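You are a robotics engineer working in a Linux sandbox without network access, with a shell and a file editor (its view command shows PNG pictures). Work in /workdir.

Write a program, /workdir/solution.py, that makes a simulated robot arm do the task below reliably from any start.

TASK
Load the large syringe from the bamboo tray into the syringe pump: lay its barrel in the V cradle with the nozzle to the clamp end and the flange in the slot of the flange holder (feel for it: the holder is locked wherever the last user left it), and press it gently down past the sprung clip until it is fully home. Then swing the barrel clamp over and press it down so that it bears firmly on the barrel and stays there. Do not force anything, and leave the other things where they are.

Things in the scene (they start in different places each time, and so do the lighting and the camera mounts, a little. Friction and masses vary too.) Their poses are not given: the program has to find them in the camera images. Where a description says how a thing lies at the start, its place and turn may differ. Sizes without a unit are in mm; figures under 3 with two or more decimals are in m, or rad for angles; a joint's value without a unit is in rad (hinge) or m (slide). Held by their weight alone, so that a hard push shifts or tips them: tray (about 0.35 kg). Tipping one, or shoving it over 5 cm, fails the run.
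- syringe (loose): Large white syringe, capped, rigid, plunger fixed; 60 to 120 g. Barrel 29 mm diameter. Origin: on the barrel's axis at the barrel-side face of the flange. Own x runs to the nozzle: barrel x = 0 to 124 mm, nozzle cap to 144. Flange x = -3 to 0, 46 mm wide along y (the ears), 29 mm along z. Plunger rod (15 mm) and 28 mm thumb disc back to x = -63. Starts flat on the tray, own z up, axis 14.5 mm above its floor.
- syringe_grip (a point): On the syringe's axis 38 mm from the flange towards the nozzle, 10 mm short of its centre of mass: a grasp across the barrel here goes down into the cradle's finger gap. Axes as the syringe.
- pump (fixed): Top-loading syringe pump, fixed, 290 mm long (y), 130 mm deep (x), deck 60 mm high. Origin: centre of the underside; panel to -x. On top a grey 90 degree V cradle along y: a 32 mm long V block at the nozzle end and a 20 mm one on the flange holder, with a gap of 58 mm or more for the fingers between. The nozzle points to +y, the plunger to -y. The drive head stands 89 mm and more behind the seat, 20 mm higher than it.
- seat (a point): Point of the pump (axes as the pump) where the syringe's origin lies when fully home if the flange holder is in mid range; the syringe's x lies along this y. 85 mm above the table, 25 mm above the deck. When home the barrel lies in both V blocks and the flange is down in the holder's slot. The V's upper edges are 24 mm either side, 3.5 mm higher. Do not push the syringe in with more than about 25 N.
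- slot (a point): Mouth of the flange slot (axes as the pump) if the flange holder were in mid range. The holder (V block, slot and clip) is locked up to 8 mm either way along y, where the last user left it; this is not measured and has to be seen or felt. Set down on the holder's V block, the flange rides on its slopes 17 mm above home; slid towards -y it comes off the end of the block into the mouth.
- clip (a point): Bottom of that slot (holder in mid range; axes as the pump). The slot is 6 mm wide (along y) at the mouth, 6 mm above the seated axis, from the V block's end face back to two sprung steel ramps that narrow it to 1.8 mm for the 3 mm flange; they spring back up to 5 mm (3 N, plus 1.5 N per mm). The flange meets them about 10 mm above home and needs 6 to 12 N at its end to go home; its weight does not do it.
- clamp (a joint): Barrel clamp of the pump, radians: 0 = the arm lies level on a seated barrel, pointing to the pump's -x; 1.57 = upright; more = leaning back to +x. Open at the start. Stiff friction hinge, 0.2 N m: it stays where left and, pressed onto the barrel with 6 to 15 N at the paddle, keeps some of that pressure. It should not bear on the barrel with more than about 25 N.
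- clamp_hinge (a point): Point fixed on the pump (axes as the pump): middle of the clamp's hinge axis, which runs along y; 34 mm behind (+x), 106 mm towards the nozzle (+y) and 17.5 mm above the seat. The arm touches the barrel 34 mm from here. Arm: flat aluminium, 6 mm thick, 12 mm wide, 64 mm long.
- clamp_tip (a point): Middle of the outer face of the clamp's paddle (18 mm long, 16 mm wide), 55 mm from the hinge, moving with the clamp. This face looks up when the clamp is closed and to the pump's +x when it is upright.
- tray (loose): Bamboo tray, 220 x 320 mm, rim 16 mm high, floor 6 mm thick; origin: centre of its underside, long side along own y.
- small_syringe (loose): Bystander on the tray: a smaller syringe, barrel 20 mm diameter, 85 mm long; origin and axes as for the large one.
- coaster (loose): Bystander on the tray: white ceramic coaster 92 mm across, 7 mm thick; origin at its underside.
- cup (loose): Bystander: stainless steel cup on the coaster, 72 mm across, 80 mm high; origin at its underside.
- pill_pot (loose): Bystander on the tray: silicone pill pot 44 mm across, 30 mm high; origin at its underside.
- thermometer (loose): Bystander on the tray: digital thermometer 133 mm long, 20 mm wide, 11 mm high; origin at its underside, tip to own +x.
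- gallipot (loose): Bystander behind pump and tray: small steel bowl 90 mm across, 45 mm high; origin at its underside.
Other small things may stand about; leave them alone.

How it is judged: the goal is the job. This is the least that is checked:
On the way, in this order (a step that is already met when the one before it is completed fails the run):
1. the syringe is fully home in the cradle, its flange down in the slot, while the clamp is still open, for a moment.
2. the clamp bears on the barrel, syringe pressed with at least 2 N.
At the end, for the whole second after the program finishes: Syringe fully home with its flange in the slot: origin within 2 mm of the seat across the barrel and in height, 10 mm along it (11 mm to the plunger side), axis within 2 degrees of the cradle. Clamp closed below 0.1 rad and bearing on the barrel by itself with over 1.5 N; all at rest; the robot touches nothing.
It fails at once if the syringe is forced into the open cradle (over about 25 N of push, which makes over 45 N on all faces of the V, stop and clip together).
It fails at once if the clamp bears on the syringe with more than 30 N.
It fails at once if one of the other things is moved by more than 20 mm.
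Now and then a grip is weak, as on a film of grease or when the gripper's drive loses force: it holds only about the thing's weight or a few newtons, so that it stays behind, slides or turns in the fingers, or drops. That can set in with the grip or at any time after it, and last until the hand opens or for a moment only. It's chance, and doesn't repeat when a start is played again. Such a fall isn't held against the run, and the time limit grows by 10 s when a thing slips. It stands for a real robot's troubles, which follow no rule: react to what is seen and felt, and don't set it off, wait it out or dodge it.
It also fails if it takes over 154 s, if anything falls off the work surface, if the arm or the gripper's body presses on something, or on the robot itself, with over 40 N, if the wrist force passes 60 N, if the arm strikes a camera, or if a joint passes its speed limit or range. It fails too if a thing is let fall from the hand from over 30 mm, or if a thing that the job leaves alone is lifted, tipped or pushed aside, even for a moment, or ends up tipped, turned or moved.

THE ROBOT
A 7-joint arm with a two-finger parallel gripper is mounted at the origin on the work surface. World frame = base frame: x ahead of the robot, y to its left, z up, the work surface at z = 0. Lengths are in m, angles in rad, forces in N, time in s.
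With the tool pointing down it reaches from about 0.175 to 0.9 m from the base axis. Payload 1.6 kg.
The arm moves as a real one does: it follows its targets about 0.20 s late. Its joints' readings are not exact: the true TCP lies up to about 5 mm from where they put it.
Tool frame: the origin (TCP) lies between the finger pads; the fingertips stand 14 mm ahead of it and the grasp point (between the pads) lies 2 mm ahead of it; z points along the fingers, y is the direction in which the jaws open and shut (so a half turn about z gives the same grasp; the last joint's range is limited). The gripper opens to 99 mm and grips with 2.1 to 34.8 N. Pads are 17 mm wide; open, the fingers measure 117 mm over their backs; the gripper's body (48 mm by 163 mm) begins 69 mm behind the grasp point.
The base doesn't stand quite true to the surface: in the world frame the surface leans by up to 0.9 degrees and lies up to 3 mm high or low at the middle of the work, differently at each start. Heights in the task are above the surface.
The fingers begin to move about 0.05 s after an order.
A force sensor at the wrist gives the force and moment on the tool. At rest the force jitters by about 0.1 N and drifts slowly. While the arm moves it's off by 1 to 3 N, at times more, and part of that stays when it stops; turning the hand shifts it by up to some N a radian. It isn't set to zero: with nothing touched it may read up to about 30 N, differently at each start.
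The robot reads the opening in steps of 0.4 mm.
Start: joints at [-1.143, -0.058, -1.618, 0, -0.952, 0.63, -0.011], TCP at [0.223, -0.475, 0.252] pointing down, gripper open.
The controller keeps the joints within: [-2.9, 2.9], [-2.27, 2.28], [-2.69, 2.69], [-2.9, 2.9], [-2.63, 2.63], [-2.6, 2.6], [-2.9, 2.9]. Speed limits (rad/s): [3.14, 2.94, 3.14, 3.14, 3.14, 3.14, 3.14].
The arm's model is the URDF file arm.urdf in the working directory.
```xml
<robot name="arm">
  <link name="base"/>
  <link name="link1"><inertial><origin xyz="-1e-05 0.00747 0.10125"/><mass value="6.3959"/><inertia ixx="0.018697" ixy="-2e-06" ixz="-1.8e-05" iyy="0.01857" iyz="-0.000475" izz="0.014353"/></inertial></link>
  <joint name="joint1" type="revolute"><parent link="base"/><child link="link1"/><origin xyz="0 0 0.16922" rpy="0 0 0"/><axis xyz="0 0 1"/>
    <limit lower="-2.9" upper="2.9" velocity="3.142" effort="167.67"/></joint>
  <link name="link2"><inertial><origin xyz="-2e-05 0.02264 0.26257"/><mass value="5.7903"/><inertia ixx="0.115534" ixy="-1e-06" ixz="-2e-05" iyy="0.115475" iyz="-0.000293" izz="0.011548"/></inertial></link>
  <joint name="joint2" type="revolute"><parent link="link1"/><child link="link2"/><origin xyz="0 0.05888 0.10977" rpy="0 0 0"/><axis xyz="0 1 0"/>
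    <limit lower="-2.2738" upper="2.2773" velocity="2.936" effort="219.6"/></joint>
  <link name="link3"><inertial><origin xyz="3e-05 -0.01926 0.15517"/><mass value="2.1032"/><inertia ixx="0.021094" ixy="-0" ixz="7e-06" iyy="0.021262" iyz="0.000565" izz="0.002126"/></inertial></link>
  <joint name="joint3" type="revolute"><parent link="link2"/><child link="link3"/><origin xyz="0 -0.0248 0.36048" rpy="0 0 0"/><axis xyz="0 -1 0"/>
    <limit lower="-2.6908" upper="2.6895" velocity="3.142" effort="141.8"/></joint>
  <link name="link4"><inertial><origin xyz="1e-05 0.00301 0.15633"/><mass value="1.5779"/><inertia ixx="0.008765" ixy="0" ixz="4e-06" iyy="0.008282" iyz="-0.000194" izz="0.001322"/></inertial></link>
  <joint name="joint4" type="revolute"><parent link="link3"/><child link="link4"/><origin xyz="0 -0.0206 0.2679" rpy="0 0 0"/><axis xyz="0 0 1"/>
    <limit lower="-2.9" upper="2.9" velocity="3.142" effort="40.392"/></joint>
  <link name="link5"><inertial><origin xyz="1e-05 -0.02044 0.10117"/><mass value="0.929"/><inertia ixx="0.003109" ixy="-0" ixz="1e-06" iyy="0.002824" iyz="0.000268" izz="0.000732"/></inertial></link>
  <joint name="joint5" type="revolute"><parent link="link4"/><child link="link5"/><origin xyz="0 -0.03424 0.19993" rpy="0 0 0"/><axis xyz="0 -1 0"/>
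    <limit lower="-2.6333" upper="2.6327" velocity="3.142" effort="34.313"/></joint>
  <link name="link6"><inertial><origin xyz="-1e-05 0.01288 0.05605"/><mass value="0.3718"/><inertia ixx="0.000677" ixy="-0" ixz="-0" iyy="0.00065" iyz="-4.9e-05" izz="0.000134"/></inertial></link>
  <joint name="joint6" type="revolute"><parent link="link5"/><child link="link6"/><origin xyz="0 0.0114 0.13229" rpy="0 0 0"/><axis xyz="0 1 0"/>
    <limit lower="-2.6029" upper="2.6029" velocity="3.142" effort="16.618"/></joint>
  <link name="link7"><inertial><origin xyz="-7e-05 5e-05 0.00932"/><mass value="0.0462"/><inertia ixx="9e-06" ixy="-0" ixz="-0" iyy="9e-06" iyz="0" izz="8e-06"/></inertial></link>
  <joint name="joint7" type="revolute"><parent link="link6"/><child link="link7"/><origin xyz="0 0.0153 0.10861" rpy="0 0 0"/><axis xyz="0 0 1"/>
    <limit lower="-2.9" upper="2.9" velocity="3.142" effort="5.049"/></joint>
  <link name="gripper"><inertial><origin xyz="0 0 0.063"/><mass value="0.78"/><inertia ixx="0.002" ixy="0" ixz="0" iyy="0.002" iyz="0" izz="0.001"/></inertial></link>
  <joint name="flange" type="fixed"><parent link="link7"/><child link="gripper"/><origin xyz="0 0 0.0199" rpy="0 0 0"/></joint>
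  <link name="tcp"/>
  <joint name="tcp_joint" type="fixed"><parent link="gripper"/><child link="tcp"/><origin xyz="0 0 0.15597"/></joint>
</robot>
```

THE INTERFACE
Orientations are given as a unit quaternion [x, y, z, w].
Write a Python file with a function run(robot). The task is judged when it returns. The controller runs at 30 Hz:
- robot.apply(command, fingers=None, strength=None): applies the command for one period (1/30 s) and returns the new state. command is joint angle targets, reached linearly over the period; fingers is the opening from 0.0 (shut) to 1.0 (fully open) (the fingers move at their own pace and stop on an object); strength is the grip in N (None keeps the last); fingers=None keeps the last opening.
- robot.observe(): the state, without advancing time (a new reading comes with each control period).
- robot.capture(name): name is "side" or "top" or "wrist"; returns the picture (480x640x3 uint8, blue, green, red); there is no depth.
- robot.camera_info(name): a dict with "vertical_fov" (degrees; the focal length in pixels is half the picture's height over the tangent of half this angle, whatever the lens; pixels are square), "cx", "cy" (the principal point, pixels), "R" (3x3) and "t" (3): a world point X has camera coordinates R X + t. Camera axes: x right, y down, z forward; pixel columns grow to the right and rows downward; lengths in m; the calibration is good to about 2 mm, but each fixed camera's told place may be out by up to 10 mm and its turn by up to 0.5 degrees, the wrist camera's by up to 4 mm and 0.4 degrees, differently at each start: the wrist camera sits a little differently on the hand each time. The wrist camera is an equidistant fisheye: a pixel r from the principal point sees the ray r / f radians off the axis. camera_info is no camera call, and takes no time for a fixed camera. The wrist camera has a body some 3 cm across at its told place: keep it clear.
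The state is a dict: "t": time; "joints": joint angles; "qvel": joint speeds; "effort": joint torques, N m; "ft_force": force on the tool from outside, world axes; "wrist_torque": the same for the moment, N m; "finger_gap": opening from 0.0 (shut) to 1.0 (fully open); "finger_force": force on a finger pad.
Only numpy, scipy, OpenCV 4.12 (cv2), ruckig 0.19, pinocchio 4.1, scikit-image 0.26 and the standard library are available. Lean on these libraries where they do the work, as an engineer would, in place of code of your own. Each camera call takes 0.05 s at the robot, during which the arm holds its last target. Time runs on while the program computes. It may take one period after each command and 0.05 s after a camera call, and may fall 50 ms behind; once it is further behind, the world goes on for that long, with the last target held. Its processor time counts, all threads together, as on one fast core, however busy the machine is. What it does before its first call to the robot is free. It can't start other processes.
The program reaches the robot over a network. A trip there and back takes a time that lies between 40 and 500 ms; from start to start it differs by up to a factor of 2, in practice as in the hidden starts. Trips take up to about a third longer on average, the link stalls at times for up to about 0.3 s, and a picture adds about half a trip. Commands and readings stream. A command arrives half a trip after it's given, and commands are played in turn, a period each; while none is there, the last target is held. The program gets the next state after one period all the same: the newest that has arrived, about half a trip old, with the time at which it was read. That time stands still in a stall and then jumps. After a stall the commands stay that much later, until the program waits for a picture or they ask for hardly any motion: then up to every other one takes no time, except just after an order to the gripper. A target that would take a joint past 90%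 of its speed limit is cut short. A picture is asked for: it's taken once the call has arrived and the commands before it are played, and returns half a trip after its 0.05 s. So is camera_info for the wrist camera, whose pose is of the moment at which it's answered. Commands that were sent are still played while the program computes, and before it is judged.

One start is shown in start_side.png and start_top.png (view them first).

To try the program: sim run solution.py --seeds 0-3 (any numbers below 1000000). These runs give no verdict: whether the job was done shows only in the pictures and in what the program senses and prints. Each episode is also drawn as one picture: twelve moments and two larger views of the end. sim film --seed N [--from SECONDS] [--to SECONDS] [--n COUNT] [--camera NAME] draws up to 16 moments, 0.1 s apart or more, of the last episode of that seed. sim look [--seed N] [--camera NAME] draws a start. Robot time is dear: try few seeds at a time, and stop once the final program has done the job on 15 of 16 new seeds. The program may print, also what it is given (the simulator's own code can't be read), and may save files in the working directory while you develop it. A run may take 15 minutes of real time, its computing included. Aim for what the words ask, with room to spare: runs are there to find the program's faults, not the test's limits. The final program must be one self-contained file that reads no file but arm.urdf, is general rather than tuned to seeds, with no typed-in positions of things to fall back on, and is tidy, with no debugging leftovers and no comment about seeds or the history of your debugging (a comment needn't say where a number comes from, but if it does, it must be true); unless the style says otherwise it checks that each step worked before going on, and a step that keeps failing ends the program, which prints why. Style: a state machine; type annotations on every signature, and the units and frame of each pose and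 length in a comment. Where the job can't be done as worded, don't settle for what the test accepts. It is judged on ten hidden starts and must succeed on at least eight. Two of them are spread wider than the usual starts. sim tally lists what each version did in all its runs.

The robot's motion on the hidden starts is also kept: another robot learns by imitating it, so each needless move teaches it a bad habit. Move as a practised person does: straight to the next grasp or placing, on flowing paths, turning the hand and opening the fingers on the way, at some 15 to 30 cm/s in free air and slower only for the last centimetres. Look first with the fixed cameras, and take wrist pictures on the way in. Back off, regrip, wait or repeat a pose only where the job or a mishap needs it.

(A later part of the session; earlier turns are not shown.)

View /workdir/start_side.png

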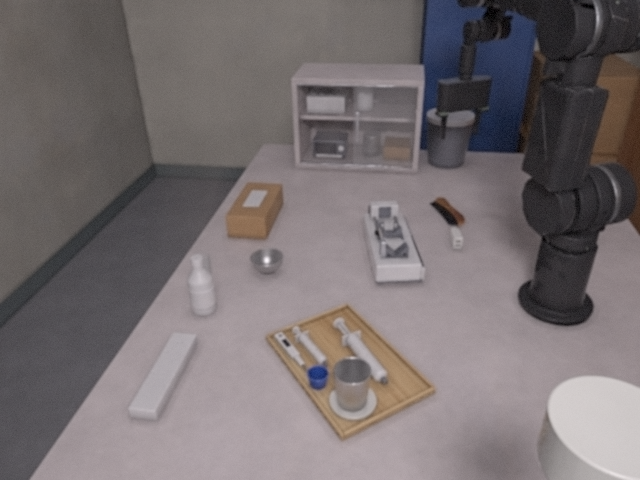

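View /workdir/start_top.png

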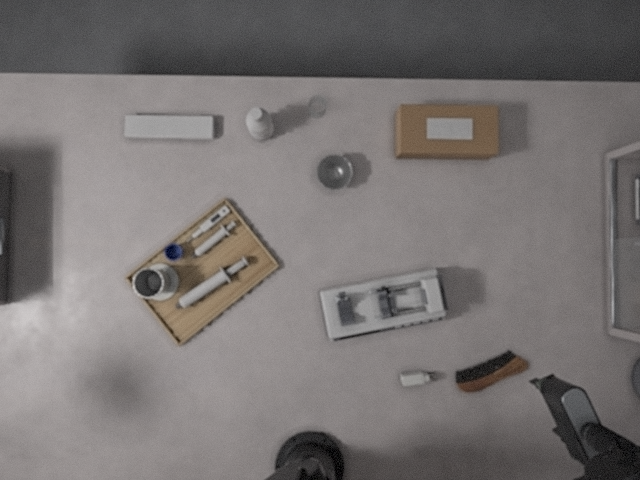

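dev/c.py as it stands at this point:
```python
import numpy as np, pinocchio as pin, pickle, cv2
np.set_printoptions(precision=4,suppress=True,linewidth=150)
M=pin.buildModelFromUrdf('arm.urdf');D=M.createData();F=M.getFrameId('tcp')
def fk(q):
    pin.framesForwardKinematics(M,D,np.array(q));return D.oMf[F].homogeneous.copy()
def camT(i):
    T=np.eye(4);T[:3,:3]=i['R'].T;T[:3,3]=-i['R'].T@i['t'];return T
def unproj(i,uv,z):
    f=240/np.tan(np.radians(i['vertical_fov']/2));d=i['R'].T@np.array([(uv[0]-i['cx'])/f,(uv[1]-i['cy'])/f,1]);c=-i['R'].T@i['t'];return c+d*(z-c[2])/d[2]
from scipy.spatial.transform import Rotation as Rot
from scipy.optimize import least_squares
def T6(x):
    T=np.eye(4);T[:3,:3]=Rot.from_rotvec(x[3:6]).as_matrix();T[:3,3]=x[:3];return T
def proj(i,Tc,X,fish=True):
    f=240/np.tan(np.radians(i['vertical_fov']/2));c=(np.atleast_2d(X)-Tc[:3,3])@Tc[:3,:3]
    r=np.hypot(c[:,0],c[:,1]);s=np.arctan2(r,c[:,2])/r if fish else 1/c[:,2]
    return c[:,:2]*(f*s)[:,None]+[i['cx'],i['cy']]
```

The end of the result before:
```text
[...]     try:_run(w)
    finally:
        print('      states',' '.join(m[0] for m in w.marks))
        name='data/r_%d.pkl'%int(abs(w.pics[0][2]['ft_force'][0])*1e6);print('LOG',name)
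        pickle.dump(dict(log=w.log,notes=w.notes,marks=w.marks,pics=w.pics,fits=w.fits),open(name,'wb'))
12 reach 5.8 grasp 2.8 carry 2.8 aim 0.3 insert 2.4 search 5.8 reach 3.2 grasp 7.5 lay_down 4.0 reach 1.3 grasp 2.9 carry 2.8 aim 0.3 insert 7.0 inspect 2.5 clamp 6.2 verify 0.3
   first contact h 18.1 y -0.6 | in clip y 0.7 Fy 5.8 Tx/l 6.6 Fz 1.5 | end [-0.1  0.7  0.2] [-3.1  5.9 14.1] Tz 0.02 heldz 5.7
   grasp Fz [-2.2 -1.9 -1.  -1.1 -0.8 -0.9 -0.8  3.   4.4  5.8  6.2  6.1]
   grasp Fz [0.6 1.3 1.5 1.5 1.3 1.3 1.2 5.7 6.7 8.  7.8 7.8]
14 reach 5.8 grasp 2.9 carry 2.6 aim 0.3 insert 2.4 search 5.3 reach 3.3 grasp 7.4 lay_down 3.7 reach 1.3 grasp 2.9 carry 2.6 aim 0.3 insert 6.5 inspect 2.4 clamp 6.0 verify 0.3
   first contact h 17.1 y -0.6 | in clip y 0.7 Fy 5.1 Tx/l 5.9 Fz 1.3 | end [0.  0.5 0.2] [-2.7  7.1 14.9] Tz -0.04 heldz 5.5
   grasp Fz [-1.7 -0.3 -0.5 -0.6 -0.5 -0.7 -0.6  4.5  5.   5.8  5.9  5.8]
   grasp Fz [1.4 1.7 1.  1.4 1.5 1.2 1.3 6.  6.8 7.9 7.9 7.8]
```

```bash
cd /workdir && sed -n 300,422p dev/part2.py; cat dev/out.txt | cut -c1-220
```

```bash
cd /workdir && cat > dev/tr.py <<'E'
import sys;sys.path.insert(0,'dev')
from c import *
d=pickle.load(open(f'data/r{sys.argv[1]}.pkl','rb'));k=int(sys.argv[2]);k2=int(sys.argv[3]);ev=int(sys.argv[4])
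P=[n['pump'] for n in d['notes'] if 'pump' in n][-1];Pi=np.linalg.inv(P);L=d['log'];M=d['marks']+[('end',len(L))];print(list(enumerate(M)))
i0,i1=M[k][1],M[k2][1];f0=np.mean([l[2]['ft_force'] for l in L[i0-4:i0+3]],0);t0=np.mean([l[2]['wrist_torque'] for l in L[i0-4:i0+3]],0)
np.set_printoptions(precision=2,formatter={'float':lambda v:'%7.2f'%v})
for i in range(i0,i1,ev):
    c,f,r=L[i];print(i,'%.2f'%r['t'],(Pi@fk(c))[:3,3]*1e3,(Pi@fk(r['joints']))[:3,3]*1e3,P[:3,:3].T@(r['ft_force']-f0),'%.1f %.1f'%(r['finger_gap']*99,r['finger_force']))
E
python dev/tr.py 12 8 10 6; python dev/tr.py 14 8 10 6
```

```text
        along, out = PADDLE_MM
        return self.fingertips_at(
            HINGE_MM[0] - along * np.cos(angle) + out * np.sin(angle) + FINGER_BACK_MM,
            HINGE_MM[1], HINGE_MM[2] + along * np.sin(angle) + out * np.cos(angle))

    def over_pump(self, pose: Array, margin_mm: float) -> bool:
        """Whether the middle of a syringe with this world pose is above the pump's footprint."""
        x, y, _ = transform(inv(self.pump) @ pose, [GRIP_MM * MM, 0, 0]) / MM
        return abs(x) < 65 + margin_mm and abs(y) < 145 + margin_mm

    # ---- the grip

    def lost(self) -> bool:
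        """Whether the fingers have closed past the barrel's width."""
        return self.arm.gap < (2 * BARREL_RADIUS_MM - 5) * MM

    def firm(self) -> bool:
        return self.arm.state["finger_force"] > 0.8 * GRIP_FORCE

    def released(self) -> bool:
        return self.arm.gap > RELEASE_OPENING - 8 * MM

    def square(self) -> bool:
        """Whether the syringe lies level enough in the fingers to be loaded."""
        return max(np.abs(tilts(TOOL_DOWN @ self.held)[:2])) < MAX_LEAN

    # ---- looking

    def look(self, settle: float) -> View:
        """A wrist picture, after letting the arm come to rest for `settle` s."""
        self.arm.hold(settle)
        picture, tool = self.arm.picture("wrist"), self.arm.pose
        return View(picture, replace(self.wrist, pose=tool @ self.wrist.pose), tool,
                    [(tool, hand_boxes(self.arm.gap))])

    def calibrate_wrist(self) -> None:
        """Find where the wrist camera really sits on the hand, from the open fingers."""
        arm = self.arm
        told = Camera.from_info(arm.robot.camera_info("wrist"), fisheye=True)
        fingers = fit_shape(grey(arm.picture("wrist")), told, arm.pose, open_fingers_outline, [],
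                            {X: span(6 * MM, MM), Y: span(6 * MM, MM), Z: span(8 * MM, 2 * MM)},
                            (0.003, 0.003, 0.003, 0.003, 0.003, 0.003, 1), tries=2)
        if fingers.quality < GOOD_FIT:
            self.report("cannot make out the fingers: using the wrist camera's told place")
        tool = fingers.pose if fingers.quality >= GOOD_FIT else arm.pose
        self.wrist = replace(told, pose=inv(tool) @ told.pose)

    def measure_lying(self, view: View) -> Fit:
        """Fit the syringe near where it is thought to lie; once disturbed, at any roll."""
        fit = partial(fit_shape, whiteness(view.picture, 0.3), view.camera,
                      shape=syringe_outline, blockers=view.blockers)
        if not self.disturbed:
            reach = span(27.5 * MM, 2.5 * MM)
            grid = {X: reach, Y: reach, Z: span(12 * MM, 6 * MM), RZ: np.radians(span(4, 2))}
            return fit(self.syringe, grid=grid, spread=(0.02, 0.02, 0.006, 0.012, 0.012, 0.1, 1))
        reach, pitch = span(14 * MM, 2 * MM), tilts(self.syringe)[1]
        grid = {X: reach, Y: reach, Z: span(6 * MM, 6 * MM), RX: np.radians(span(10, 10)),
                RY: np.radians(span(4, 4)), RZ: np.radians(span(6, 2))}
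        return best_of(fit(with_tilts(self.syringe, roll, pitch), grid=grid,
                           spread=(0.02, 0.02, 0.01, 0.2, 0.1, 0.1, 1), tries=2)
                       for roll in np.radians([0, 20, -20, 40, -40, 65, -65, 90]))

    def measure_held(self, view: View) -> bool:
        """Update the syringe's pose in the fingers, which it may have slid or turned in."""
        image = grey(view.picture)
        grip = transform(inv(self.held), [0, 0, GRIP_DROP_MM * MM])  # syringe frame, m
        grid = {X: span(14 * MM, MM), Z: span(12 * MM, 2 * MM), RY: np.radians(span(6, 3))}

        def fit(roll: float, pitch: float, roll_spread: float) -> Fit:
            turn = make_pose(grip, (0, pitch, 0)) @ make_pose(-grip, (roll, 0, 0))
            return fit_shape(image, view.camera, view.tool @ self.held @ turn, syringe_outline,
                             view.blockers, grid, (0.01, 0.001, 0.008, roll_spread, 0.1, 0.01, 1))

        best = fit(0, 0, 0.015)
        if best.quality < CLEAN_FIT:
            best = best_of(fit(roll, pitch, 0.15)
                           for pitch in np.radians([0, 12, -12, 24, -24, 36, -36])
                           for roll in np.radians([0, 14, -14]))
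        if best.quality >= GOOD_FIT:
            self.held = inv(view.tool) @ best.pose
        return best.quality >= GOOD_FIT

    def measure_pump(self, view: View) -> bool:
        """Update the pump's pose and the holder's offset, looking past the held syringe."""
        reach = span(6 * MM, 2 * MM) if self.pump_measured else span(22.5 * MM, 2.5 * MM)
        grid = {X: reach, Y: reach, Z: span(6 * MM, 6 * MM), RZ: np.radians(span(4, 2)),
                TRAVEL: span(8 * MM, 2 * MM)}
        fit = fit_shape(grey(view.picture), view.camera, self.pump, pump_outline,
                        [*view.blockers, (view.tool @ self.held, SYRINGE_BOXES)], grid,
                        (0.02, 0.02, 0.006, 0.01, 0.01, 0.1, 0.01), tries=4)
        if fit.quality >= GOOD_FIT:
            self.pump, self.slide_mm, self.pump_measured = fit.pose, fit.travel / MM, True
        return fit.quality >= GOOD_FIT

    def measure_loaded(self, view: View) -> bool:
        """Update the pump's pose and the flange's lift; False if the syringe is not in the V."""
        reach = span(3 * MM, MM)
        grid = {X: reach, Y: reach, Z: span(2 * MM, 2 * MM), TRAVEL: np.arange(-2, 26, 2) * MM}
        fit = fit_shape(grey(view.picture), view.camera, self.pump,
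                        partial(loaded_outline, slide_mm=self.slide_mm), view.blockers, grid,
                        (0.002, 0.002, 0.001, 0.003, 0.003, 0.003, 0.02))
        if fit.quality >= GOOD_FIT:
            self.pump, self.lift_mm = fit.pose, fit.travel / MM
        return fit.quality >= GOOD_FIT

    def measure_clamp(self, view: View) -> float:
        """The clamp's angle (rad), or infinity if it is not seen near the barrel."""
        hinge = self.pump @ shift_mm(*HINGE_MM)
        fit = fit_shape(grey(view.picture), view.camera, hinge, clamp_outline, view.blockers,
                        {RY: np.arange(-0.06, 0.3, 0.02)},
                        (0.0007, 0.0007, 0.0007, 0.005, 0.2, 0.005, 1), tries=2)
        return tilts(inv(hinge) @ fit.pose)[1] if fit.quality >= 0.7 * GOOD_FIT else np.inf

    # ---- moves that several states share

    def travel(self, goal: Array) -> None:
        """Take the empty hand over everything to a world tool pose, opening it on the way."""
        start = self.arm.target
        cruise = max(start[2, 3], goal[2, 3])
        if norm(goal[:2, 3] - start[:2, 3]) > 0.06 or norm(goal[:3, 0] - start[:3, 0]) > 0.5:
            cruise = max(cruise, self.pump[2, 3] + CRUISE_HEIGHT)
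        corners = [at_height(end, cruise) for end in (start, goal) if end[2, 3] < cruise - 0.02]
        self.arm.glide([*corners, goal], FREE_SPEED, opening=APPROACH_OPENING)
seed 12: ran (60.18 s, 2.42 s of it while the program computed)
  peaks (forces smoothed over 0.04 s; joint_speed as a share of its limit): {'wrist_N': 29.33, 'joint_speed': 0.31}
  printed:
          fit survey open_fingers q 0.82 [-1.6  0.3  0.9] [-0.1  0.1  0. ] 0.0 0.04s
          fit reach syringe q 0.92 [-7.4  6.3 -3.5] [ 0.1  0.4 -0. ] 0.0 0.08s
          fit aim syringe q 0.87 [-0.4  0.6  1.3] [-0.2  0.3 -0.1] 0.0 0.04s
          fit aim pump q 0.84 [5.3 8.7 2.5] [-0.2 -0.6 -0.4] -7.2 0.15s
          injected at 16
     14.0 s  the syringe slipped out of the fingers
          fit search syringe q 0.51 [ 41.6 -10.7  -2.1] [ 4.1 -4.8  5.8] 0.0 0.14s
          fit search syringe q 0.50 [ 25.2 -15.5  -1.3] [ 0.5 -5.5  6. ] 0.0 0.13s
          fit search syringe q 0.48 [ 33.9 -13.6  -6.3] [-18.3   8.4   7.2] 0.0 0.14s
          fit search syringe q 0.69 [ 24.6 -14.8  16.2] [-5.6  2.2  6.5] 0.0 0.15s
          fit search syringe q 0.71 [ 21.2 -16.7  -8.7] [-4.5  2.4  6.5] 0.0 0.15s
          fit search syringe q 0.74 [ 23.  -15.8  -3.7] [  8.7 -13.5   7.4] 0.0 0.13s
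          fit search syringe q 0.70 [ 23.7 -16.    6.5] [-2.5 19.5  7. ] 0.0 0.12s
          fit search syringe q 0.39 [ 41.8  23.  -12.6] [-7.2 -4.1  8.5] 0.0 0.12s
          fit search syringe q 0.44 [36.  19.4 18.3] [-0.2 15.6  6.3] 0.0 0.13s
          fit search syringe q 0.35 [-43.8 -31.    0.3] [6.2 7.8 6.5] 0.0 0.13s
          fit search syringe q 0.43 [-28.6  11.8 -19.2] [-3.   3.2  3.3] 0.0 0.13s
          fit search syringe q 0.32 [ 6.5 -9.3 21.1] [  6.6 -11.6   8.3] 0.0 0.13s
          fit search syringe q 0.35 [ 12.9 -12.7  -3.8] [-4.6 15.6  8.2] 0.0 0.12s
          fit search syringe q 0.35 [-19.8 -25.5   2.8] [  0.4 -16.7   2.8] 0.0 0.14s
          fit reach syringe q 0.66 [-0.5  0.9  0.1] [-13.6  -0.3   0. ] 0.0 0.14s
          fit reach syringe q 0.82 [-0.5  0.9  0.6] [17.6  0.7 -0.1] 0.0 0.15s
          fit reach syringe q 0.67 [-0.5  0.6 -1. ] [-9.7 -1.8 -0.4] 0.0 0.16s
          fit reach syringe q 0.90 [-0.5  0.8  0.3] [ 2.1  0.7 -0. ] 0.0 0.14s
          fit reach syringe q 0.92 [0.6 2.4 2.3] [ 0.3 -0.1  0.2] 0.0 0.15s
          fit aim syringe q 0.88 [-0.6  0.6 -1.2] [-0.7  0.3  0. ] 0.0 0.05s
          fit aim pump q 0.86 [-0.2 -0.3  0.2] [ 0.  -0.2  0. ] -7.0 0.10s
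     48.8 s  pressed with 13 N, +0.2 mm from where home was seen
          fit inspect loaded q 0.82 [-1.6  2.1 -0.1] [-0.   0.  -0.1] -0.1 0.07s
     52.1 s  the syringe is home, its flange seen -0.1 mm high
     56.4 s  clamp pressed with 10 N, -0.2 mm from level
          fit verify loaded q 0.74 [ 1.5 -1.2  0.3] [-0.  -0.1  0. ] 0.4 0.07s
          fit verify clamp q 0.82 [ 0.9 -0.1 -0.3] [ 0.   3.2 -0.1] 0.0 0.02s
     58.5 s  done: flange +0.4 mm from home, clamp at 0.06 rad
          states survey reach grasp carry aim insert search reach grasp lay_down reach grasp carry aim insert inspect clamp verify
    LOG data/r_2163981.pkl
seed 14: ran (58.48 s, 2.54 s of it while the program computed)
  peaks (forces smoothed over 0.04 s; joint_speed as a share of its limit): {'wrist_N': 33.6, 'joint_speed': 0.28}
  printed:
          fit survey open_fingers q 0.81 [ 1.4 -1.   2.7] [-0.1  0.   0. ] 0.0 0.04s
          fit reach syringe q 0.91 [-9.4  1.  -3.7] [0.2 0.4 0. ] 0.0 0.09s
          fit aim syringe q 0.83 [-0.1  0.5  1.5] [-0.6  0.4 -0.1] 0.0 0.04s
          fit aim pump q 0.85 [-0.9  5.7  0.6] [-0.4 -0.5  1.2] 4.0 0.18s
          injected at 16
     14.0 s  the syringe slipped out of the fingers
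          fit search syringe q 0.50 [ 42.3 -11.9  32.1] [-19.1  -3.6   2.9] 0.0 0.12s
          fit search syringe q 0.40 [ 19.3 -10.1  22.4] [3.3 8.5 2.8] 0.0 0.15s
          fit search syringe q 0.41 [38.  -9.1 -4.5] [15.9 14.5  1.2] 0.0 0.14s
          fit search syringe q 0.68 [29.5 -7.8 13.3] [-5.6  2.7  4.5] 0.0 0.15s
          fit search syringe q 0.62 [ 26.9  -6.1 -13.2] [-8.7 -0.2  4.2] 0.0 0.14s
          fit search syringe q 0.68 [28.3 -6.9 -3.9] [ -3.1 -13.    4. ] 0.0 0.14s
          fit search syringe q 0.73 [28.1 -6.9  3.2] [-6.1 20.8  5.6] 0.0 0.12s
          fit search syringe q 0.34 [ 43.4  -5.4 -30.3] [  0.3  -5.8 -12.2] 0.0 0.13s
          fit search syringe q 0.35 [ 48.5  30.  -17.1] [ 28.7 -14.3   4. ] 0.0 0.13s
          fit search syringe q 0.37 [ 39.8  -6.5 -32.7] [ -0.4  -1.1 -13.5] 0.0 0.14s
          fit search syringe q 0.44 [-45.    2.2  20.2] [1.3 4.2 3.2] 0.0 0.14s
          fit search syringe q 0.46 [-42.3   0.7  -5. ] [3.5 4.7 2.9] 0.0 0.14s
          fit search syringe q 0.45 [-45.7   0.7  -9.4] [0.7 8.9 2.4] 0.0 0.13s
          fit search syringe q 0.38 [-59.7  -3.2   1.1] [ -7.1 -11.4   5.2] 0.0 0.12s
          fit reach syringe q 0.63 [-0.2  0.8 -1.7] [-16.8  -4.4  -0.8] 0.0 0.18s
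          fit reach syringe q 0.89 [-0.3  0.7  0.3] [18.6  0.2  0.2] 0.0 0.18s
          fit reach syringe q 0.91 [-0.2  1.8  2.4] [ 3.  -0.   0.5] 0.0 0.16s
          fit aim syringe q 0.86 [ 0.   0.5 -1. ] [-1.4  0.1 -0. ] 0.0 0.03s
          fit aim pump q 0.83 [ 0.  -0.2  0.1] [0.  0.2 0. ] 4.1 0.10s
     47.3 s  pressed with 13 N, +0.2 mm from where home was seen
          fit inspect loaded q 0.78 [-1.6  1.8 -0.6] [ 0.  -0.  -0.1] -0.5 0.07s
     50.6 s  the syringe is home, its flange seen -0.5 mm high
     54.7 s  clamp pressed with 10 N, -0.0 mm from level
          fit verify loaded q 0.67 [ 1.6 -1.4 -0.1] [ 0.  -0.1  0.1] 1.0 0.07s
          fit verify clamp q 0.88 [ 0.8  0.4 -0.1] [-0.   3.1 -0.1] 0.0 0.02s
     56.8 s  done: flange +1.0 mm from home, clamp at 0.05 rad
          states survey reach grasp carry aim insert search reach grasp lay_down reach grasp carry aim insert inspect clamp verify
    LOG data/r_3693110.pkl
seed 12 drawn, picture: /workdir/pics/film_40_12.png
seed 14 drawn, picture: /workdir/pics/film_40_14.png
2 run
```

```text
[(0, ('survey', 0)), (1, ('reach', 0)), (2, ('grasp', 113)), (3, ('carry', 172)), (4, ('aim', 255)), (5, ('insert', 264)), (6, ('search', 306)), (7, ('reach', 455)), (8, ('grasp', 487)), (9, ('lay_down', 676)), (10, ('reach', 797)), (11, ('grasp', 836)), (12, ('carry', 894)), (13, ('aim', 977)), (14, ('insert', 986)), (15, ('inspect', 1167)), (16, ('clamp', 1241)), (17, ('verify', 1400)), (18, ('end', 1408))]
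487 24.32 [   1.00   46.84  102.42] [   1.01   46.84  102.46] [  -0.51   -0.11   -0.51] 51.8 0.0
493 24.52 [   0.77   46.58   96.67] [   1.00   46.84  102.44] [  -0.54   -0.26   -0.61] 51.8 0.0
499 24.73 [  -0.11   45.42   72.03] [   1.00   46.84  102.43] [  -0.38   -0.19   -0.80] 51.8 0.0
505 24.93 [  -0.81   43.54   40.22] [   0.99   46.84  102.43] [  -0.30   -0.15   -0.69] 51.8 0.0
511 25.12 [  -1.12   41.91   22.01] [   1.28   46.67  100.48] [  -0.39    0.33   -0.31] 51.8 0.0
517 25.32 [  -1.15   41.70   19.92] [   0.85   45.94   84.80] [   1.22    0.02    0.50] 51.8 0.0
523 25.52 [  -1.15   41.70   19.92] [  -0.66   44.93   55.80] [  -1.94   -0.44    0.96] 51.8 0.0
529 25.72 [  -1.15   41.70   19.92] [  -1.69   43.37   30.68] [  -0.24    0.29   -1.63] 51.8 0.0
535 25.93 [  -1.16   41.71   19.52] [  -1.28   41.98   21.31] [  -0.74    0.32   -0.71] 51.8 0.0
541 26.12 [  -1.17   41.71   18.32] [  -0.71   41.74   20.84] [  -0.43   -0.35   -0.44] 51.8 0.0
547 26.32 [  -1.18   41.71   17.63] [  -0.93   41.71   20.38] [  -0.53   -0.30   -0.24] 51.8 0.0
553 26.52 [  -1.19   41.71   17.19] [  -1.06   41.71   19.97] [  -0.52   -0.32   -0.53] 51.8 0.0
559 26.73 [  -1.20   41.72   16.42] [  -1.14   41.72   18.97] [  -0.39    0.14   -0.21] 51.8 0.0
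565 26.93 [  -1.21   41.72   15.22] [  -1.23   41.71   17.90] [  -0.35   -0.48   -0.19] 51.8 0.0
571 27.12 [  -1.22   41.72   14.66] [  -1.18   41.70   17.43] [  -0.44   -0.05   -0.28] 51.8 0.0
577 27.32 [  -1.23   41.73   14.19] [  -1.16   41.71   16.90] [  -0.33   -0.30   -0.30] 51.8 0.0
583 27.52 [  -1.24   41.73   13.22] [  -1.20   41.73   15.89] [  -0.48   -0.28   -0.67] 51.8 0.0
589 27.73 [  -1.25   41.73   12.18] [  -1.26   41.73   14.91] [  -0.73   -0.30   -0.65] 51.8 0.0
595 27.92 [  -1.26   41.74   11.70] [  -1.21   41.72   14.51] [  -0.71   -0.48   -0.36] 51.8 0.0
601 28.12 [  -1.27   41.74   11.08] [  -1.20   41.73   13.78] [  -0.36   -0.31   -0.11] 51.8 0.0
607 28.32 [  -1.28   41.74   10.06] [  -1.26   41.75   12.69] [  -0.17   -0.68   -0.48] 51.8 0.0
613 28.52 [  -1.29   41.74    9.18] [  -1.28   41.74   11.95] [  -0.74   -0.39   -0.47] 51.8 0.0
619 28.73 [  -1.30   41.75    8.73] [  -1.23   41.73   11.49] [  -0.30   -0.33   -0.56] 51.8 0.0
625 28.93 [  -1.31   41.75    7.94] [  -1.26   41.74   10.62] [  -0.58   -0.27   -0.41] 51.8 0.0
631 29.12 [  -1.31   41.75    7.92] [  -1.32   41.73    9.56] [  -0.59   -0.12   -0.43] 51.8 0.0
637 29.32 [  -1.31   41.75    7.92] [  -1.30   41.69    8.98] [  -0.03   -0.26   -0.52] 51.8 0.0
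643 29.52 [  -1.31   41.75    7.92] [  -1.27   41.70    8.46] [  -0.60   -0.36   -0.32] 51.8 0.0
649 29.73 [  -1.31   41.75    7.92] [  -1.35   41.71    7.93] [  -0.78   -0.14   -0.51] 51.8 0.0
655 29.92 [  -1.31   41.75    7.92] [  -1.31   41.71    7.92] [  -0.56   -0.41   -0.67] 51.8 0.0
661 30.12 [  -1.31   41.75    7.92] [  -1.30   41.71    7.92] [  -0.67   -0.03   -0.48] 51.8 0.0
667 30.31 [  -1.31   41.75    7.92] [  -1.30   41.71    7.92] [  -0.55   -0.31   -0.68] 51.8 0.0
673 30.52 [  -1.31   41.75    7.92] [  -1.30   41.71    7.92] [  -0.39   -0.16   -0.62] 42.8 0.0
679 30.73 [  -1.29   41.75    9.07] [  -0.96   41.70    7.93] [  -0.32   -0.16   -0.50] 28.3 25.0
685 30.93 [  -1.09   41.69   24.82] [  -0.96   41.69    7.93] [  -0.20   -0.27   -0.74] 28.3 25.0
691 31.12 [  -0.59   41.54   63.84] [  -0.96   41.70    7.93] [  -0.40   -0.23   -0.65] 28.3 25.0
697 31.32 [ -10.80   58.36  107.47] [  -0.95   41.70    7.93] [  -0.25   -0.29   -0.88] 28.3 25.0
703 31.52 [ -39.43  103.64  119.15] [  -2.18   41.66   13.34] [  -0.85   -0.59   -1.90] 28.3 25.0
709 31.73 [ -68.69  149.82  124.16] [  -1.37   41.20   42.12] [   0.70   -0.54   -2.60] 28.3 25.0
715 31.92 [ -98.06  196.13  126.57] [  -0.64   44.21   85.98] [   1.16   -4.13   -1.03] 28.3 25.0
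721 32.11 [-127.49  242.51  127.47] [ -19.81   75.74  113.44] [  -0.27   -0.27   -0.05] 28.3 25.0
727 32.32 [-156.92  288.86  126.95] [ -49.91  122.58  124.41] [  -1.20   -1.82   -0.33] 28.3 25.0
733 32.52 [-186.32  335.13  124.17] [ -79.37  169.38  128.46] [   0.38   -1.09   -3.78] 28.3 25.0
739 32.72 [-215.54  381.04  117.06] [-108.84  215.78  130.21] [  -1.72    0.85   -2.50] 28.3 25.0
745 32.92 [-242.24  422.74   95.38] [-139.49  264.10  130.52] [  -0.50   -0.13   -1.24] 28.3 25.0
751 33.12 [-244.99  426.17   40.82] [-168.96  310.36  128.97] [   0.58    0.81   -1.52] 28.3 25.0
757 33.32 [-245.65  426.36  -10.38] [-197.26  354.31  124.54] [  -0.90    0.10   -2.46] 28.3 25.0
763 33.52 [-246.05  426.47  -41.67] [-226.40  401.34  112.39] [  -0.92   -0.47   -1.42] 28.3 25.0
769 33.73 [-246.17  426.51  -50.62] [-241.57  425.01   73.53] [   0.01    1.44   -0.68] 28.3 25.0
775 33.92 [-246.17  426.51  -50.77] [-244.07  427.16   20.06] [   0.28   -1.87   -1.45] 28.3 25.0
781 34.12 [-246.17  426.51  -50.77] [-245.25  426.65  -23.00] [   1.96    0.82   -1.94] 28.3 25.0
787 34.33 [-246.17  426.51  -50.77] [-245.96  426.36  -44.93] [  -0.32   -0.68   -1.84] 28.3 25.0
793 34.52 [-246.17  426.51  -50.77] [-245.65  427.16  -48.79] [  -0.40   -0.87   -1.74] 28.3 25.0
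[(0, ('survey', 0)), (1, ('reach', 0)), (2, ('grasp', 112)), (3, ('carry', 171)), (4, ('aim', 250)), (5, ('insert', 259)), (6, ('search', 301)), (7, ('reach', 434)), (8, ('grasp', 466)), (9, ('lay_down', 656)), (10, ('reach', 768)), (11, ('grasp', 807)), (12, ('carry', 865)), (13, ('aim', 944)), (14, ('insert', 953)), (15, ('inspect', 1119)), (16, ('clamp', 1192)), (17, ('verify', 1345)), (18, ('end', 1353))]
466 23.68 [   0.50   59.24  102.11] [   0.53   59.22  102.19] [  -0.06   -0.20   -0.28] 51.8 0.0
472 23.88 [   0.32   58.86   96.37] [   0.52   59.23  102.17] [  -0.26   -0.00    0.24] 51.8 0.0
478 24.09 [  -0.39   57.26   71.76] [   0.51   59.23  102.16] [  -0.20    0.05   -0.27] 51.8 0.0
484 24.29 [  -0.87   55.08   39.98] [   0.51   59.24  102.16] [  -0.11    0.16   -0.07] 51.8 0.0
490 24.49 [  -1.06   53.30   21.81] [   0.85   59.04  100.24] [  -0.16    0.68    0.11] 51.8 0.0
496 24.68 [  -1.09   53.07   19.72] [   0.79   58.43   86.53] [  -1.05   -1.01    0.46] 51.8 0.0
502 24.89 [  -1.09   53.07   19.72] [  -0.83   56.42   54.49] [  -0.15   -0.55    0.70] 51.8 0.0
508 25.09 [  -1.09   53.07   19.72] [  -1.77   54.42   29.07] [   1.05    0.70   -1.16] 51.8 0.0
514 25.29 [  -1.09   53.08   19.32] [  -1.20   53.25   21.08] [   0.09   -0.03   -0.64] 51.8 0.0
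520 25.49 [  -1.10   53.08   18.12] [  -0.65   52.95   20.60] [  -0.20   -0.01   -0.53] 51.8 0.0
526 25.69 [  -1.10   53.09   17.34] [  -0.88   53.02   20.11] [  -0.24    0.06   -0.29] 51.8 0.0
532 25.89 [  -1.10   53.09   16.99] [  -0.99   53.04   19.76] [  -0.33   -0.04   -0.60] 51.8 0.0
538 26.09 [  -1.11   53.09   16.16] [  -1.06   53.09   18.76] [  -0.28   -0.10   -0.33] 51.8 0.0
544 26.29 [  -1.11   53.10   14.98] [  -1.15   53.09   17.66] [   0.27   -0.15   -0.30] 51.8 0.0
550 26.48 [  -1.12   53.11   14.40] [  -1.10   53.09   17.20] [  -0.15   -0.06   -0.09] 51.8 0.0
556 26.68 [  -1.12   53.11   13.96] [  -1.06   53.08   16.72] [  -0.08    0.16   -0.15] 51.8 0.0
562 26.88 [  -1.12   53.11   12.98] [  -1.11   53.09   15.64] [  -0.20   -0.34   -0.05] 51.8 0.0
568 27.09 [  -1.13   53.12   11.92] [  -1.15   53.12   14.65] [  -0.16    0.03   -0.20] 51.8 0.0
574 27.29 [  -1.13   53.12   11.46] [  -1.09   53.11   14.25] [   0.09    0.05    0.11] 51.8 0.0
580 27.49 [  -1.14   53.13   10.86] [  -1.08   53.12   13.55] [  -0.07    0.24   -0.24] 51.8 0.0
586 27.68 [  -1.14   53.13    9.75] [  -1.14   53.12   12.47] [  -0.19    0.28    0.26] 51.8 0.0
592 27.89 [  -1.15   53.14    8.90] [  -1.15   53.15   11.68] [  -0.18    0.23   -0.04] 51.8 0.0
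598 28.09 [  -1.15   53.14    8.50] [  -1.10   53.10   11.27] [  -0.32   -0.15   -0.31] 51.8 0.0
604 28.29 [  -1.15   53.14    7.72] [  -1.14   53.09   10.35] [  -0.06   -0.11   -0.21] 51.8 0.0
610 28.49 [  -1.15   53.14    7.72] [  -1.18   53.13    9.30] [  -0.10    0.15   -0.12] 51.8 0.0
616 28.69 [  -1.15   53.14    7.72] [  -1.16   53.11    8.74] [  -0.28    0.05   -0.19] 51.8 0.0
622 28.89 [  -1.15   53.14    7.72] [  -1.13   53.09    8.20] [  -0.28   -0.14   -0.06] 51.8 0.0
628 29.09 [  -1.15   53.14    7.72] [  -1.20   53.13    7.73] [  -0.14    0.19   -0.40] 51.8 0.0
634 29.28 [  -1.15   53.14    7.72] [  -1.16   53.12    7.73] [   0.15    0.03   -0.04] 51.8 0.0
640 29.49 [  -1.15   53.14    7.72] [  -1.16   53.12    7.73] [  -0.18    0.17   -0.07] 51.8 0.0
646 29.68 [  -1.15   53.14    7.72] [  -1.15   53.12    7.73] [  -0.10    0.08   -0.10] 51.8 0.0
652 29.89 [  -1.15   53.14    7.72] [  -1.16   53.12    7.73] [  -0.30   -0.05   -0.03] 42.8 0.0
658 30.09 [  -1.15   53.14    8.21] [  -0.84   52.99    7.74] [   0.16    0.15   -0.28] 28.3 25.0
664 30.29 [  -1.08   53.07   20.60] [  -0.84   52.99    7.74] [   0.16   -0.12   -0.52] 28.3 25.0
670 30.49 [  -0.88   52.86   56.31] [  -0.83   52.99    7.74] [   0.02    0.07   -0.22] 28.3 25.0
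676 30.69 [  -0.33   63.93  105.09] [  -0.84   52.99    7.73] [   0.09    0.17   -0.50] 28.3 25.0
682 30.89 [   1.03  116.60  119.85] [  -1.74   53.22   11.74] [   0.12   -0.05   -1.95] 28.3 25.0
688 31.08 [   2.39  171.28  124.94] [  -1.83   52.85   34.66] [  -1.23   -0.85   -2.30] 28.3 25.0
694 31.28 [   3.73  226.20  126.71] [   0.24   53.51   79.42] [  -0.91    1.13   -1.41] 28.3 25.0
700 31.49 [   5.07  281.18  126.46] [   2.74   88.15  113.94] [  -2.44   -0.52    2.51] 28.3 25.0
706 31.69 [   6.38  336.02  123.29] [   3.44  140.78  125.07] [   0.78    1.15   -0.53] 28.3 25.0
712 31.89 [   7.64  390.11  113.89] [   4.66  195.44  128.85] [   0.77    1.01   -0.66] 28.3 25.0
718 32.09 [   8.34  426.83   79.15] [   5.42  250.35  129.58] [   0.11   -0.51   -0.76] 28.3 25.0
724 32.28 [   8.03  427.16   23.50] [   6.76  303.53  128.26] [  -0.45    0.33   -3.22] 28.3 25.0
730 32.49 [   7.77  427.44  -23.01] [   8.30  360.33  122.68] [  -1.02   -0.23    0.86] 28.3 25.0
736 32.69 [   7.64  427.58  -46.81] [  10.29  410.20  104.81] [  -0.32    2.04   -0.01] 28.3 25.0
742 32.89 [   7.61  427.60  -50.78] [   9.61  426.26   56.75] [   1.36    1.41   -1.76] 28.3 25.0
748 33.09 [   7.61  427.60  -50.78] [   8.98  427.77    4.43] [   1.03    0.72   -2.16] 28.3 25.0
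754 33.29 [   7.61  427.60  -50.78] [   8.10  427.66  -32.58] [   0.11   -0.59   -1.82] 28.3 25.0
760 33.49 [   7.61  427.60  -50.78] [   7.75  427.61  -47.46] [   0.24    0.45   -1.74] 28.3 25.0
766 33.69 [   7.61  427.60  -50.78] [   8.58  428.06  -48.87] [   0.14    0.15    0.31] 31.4 0.0
```

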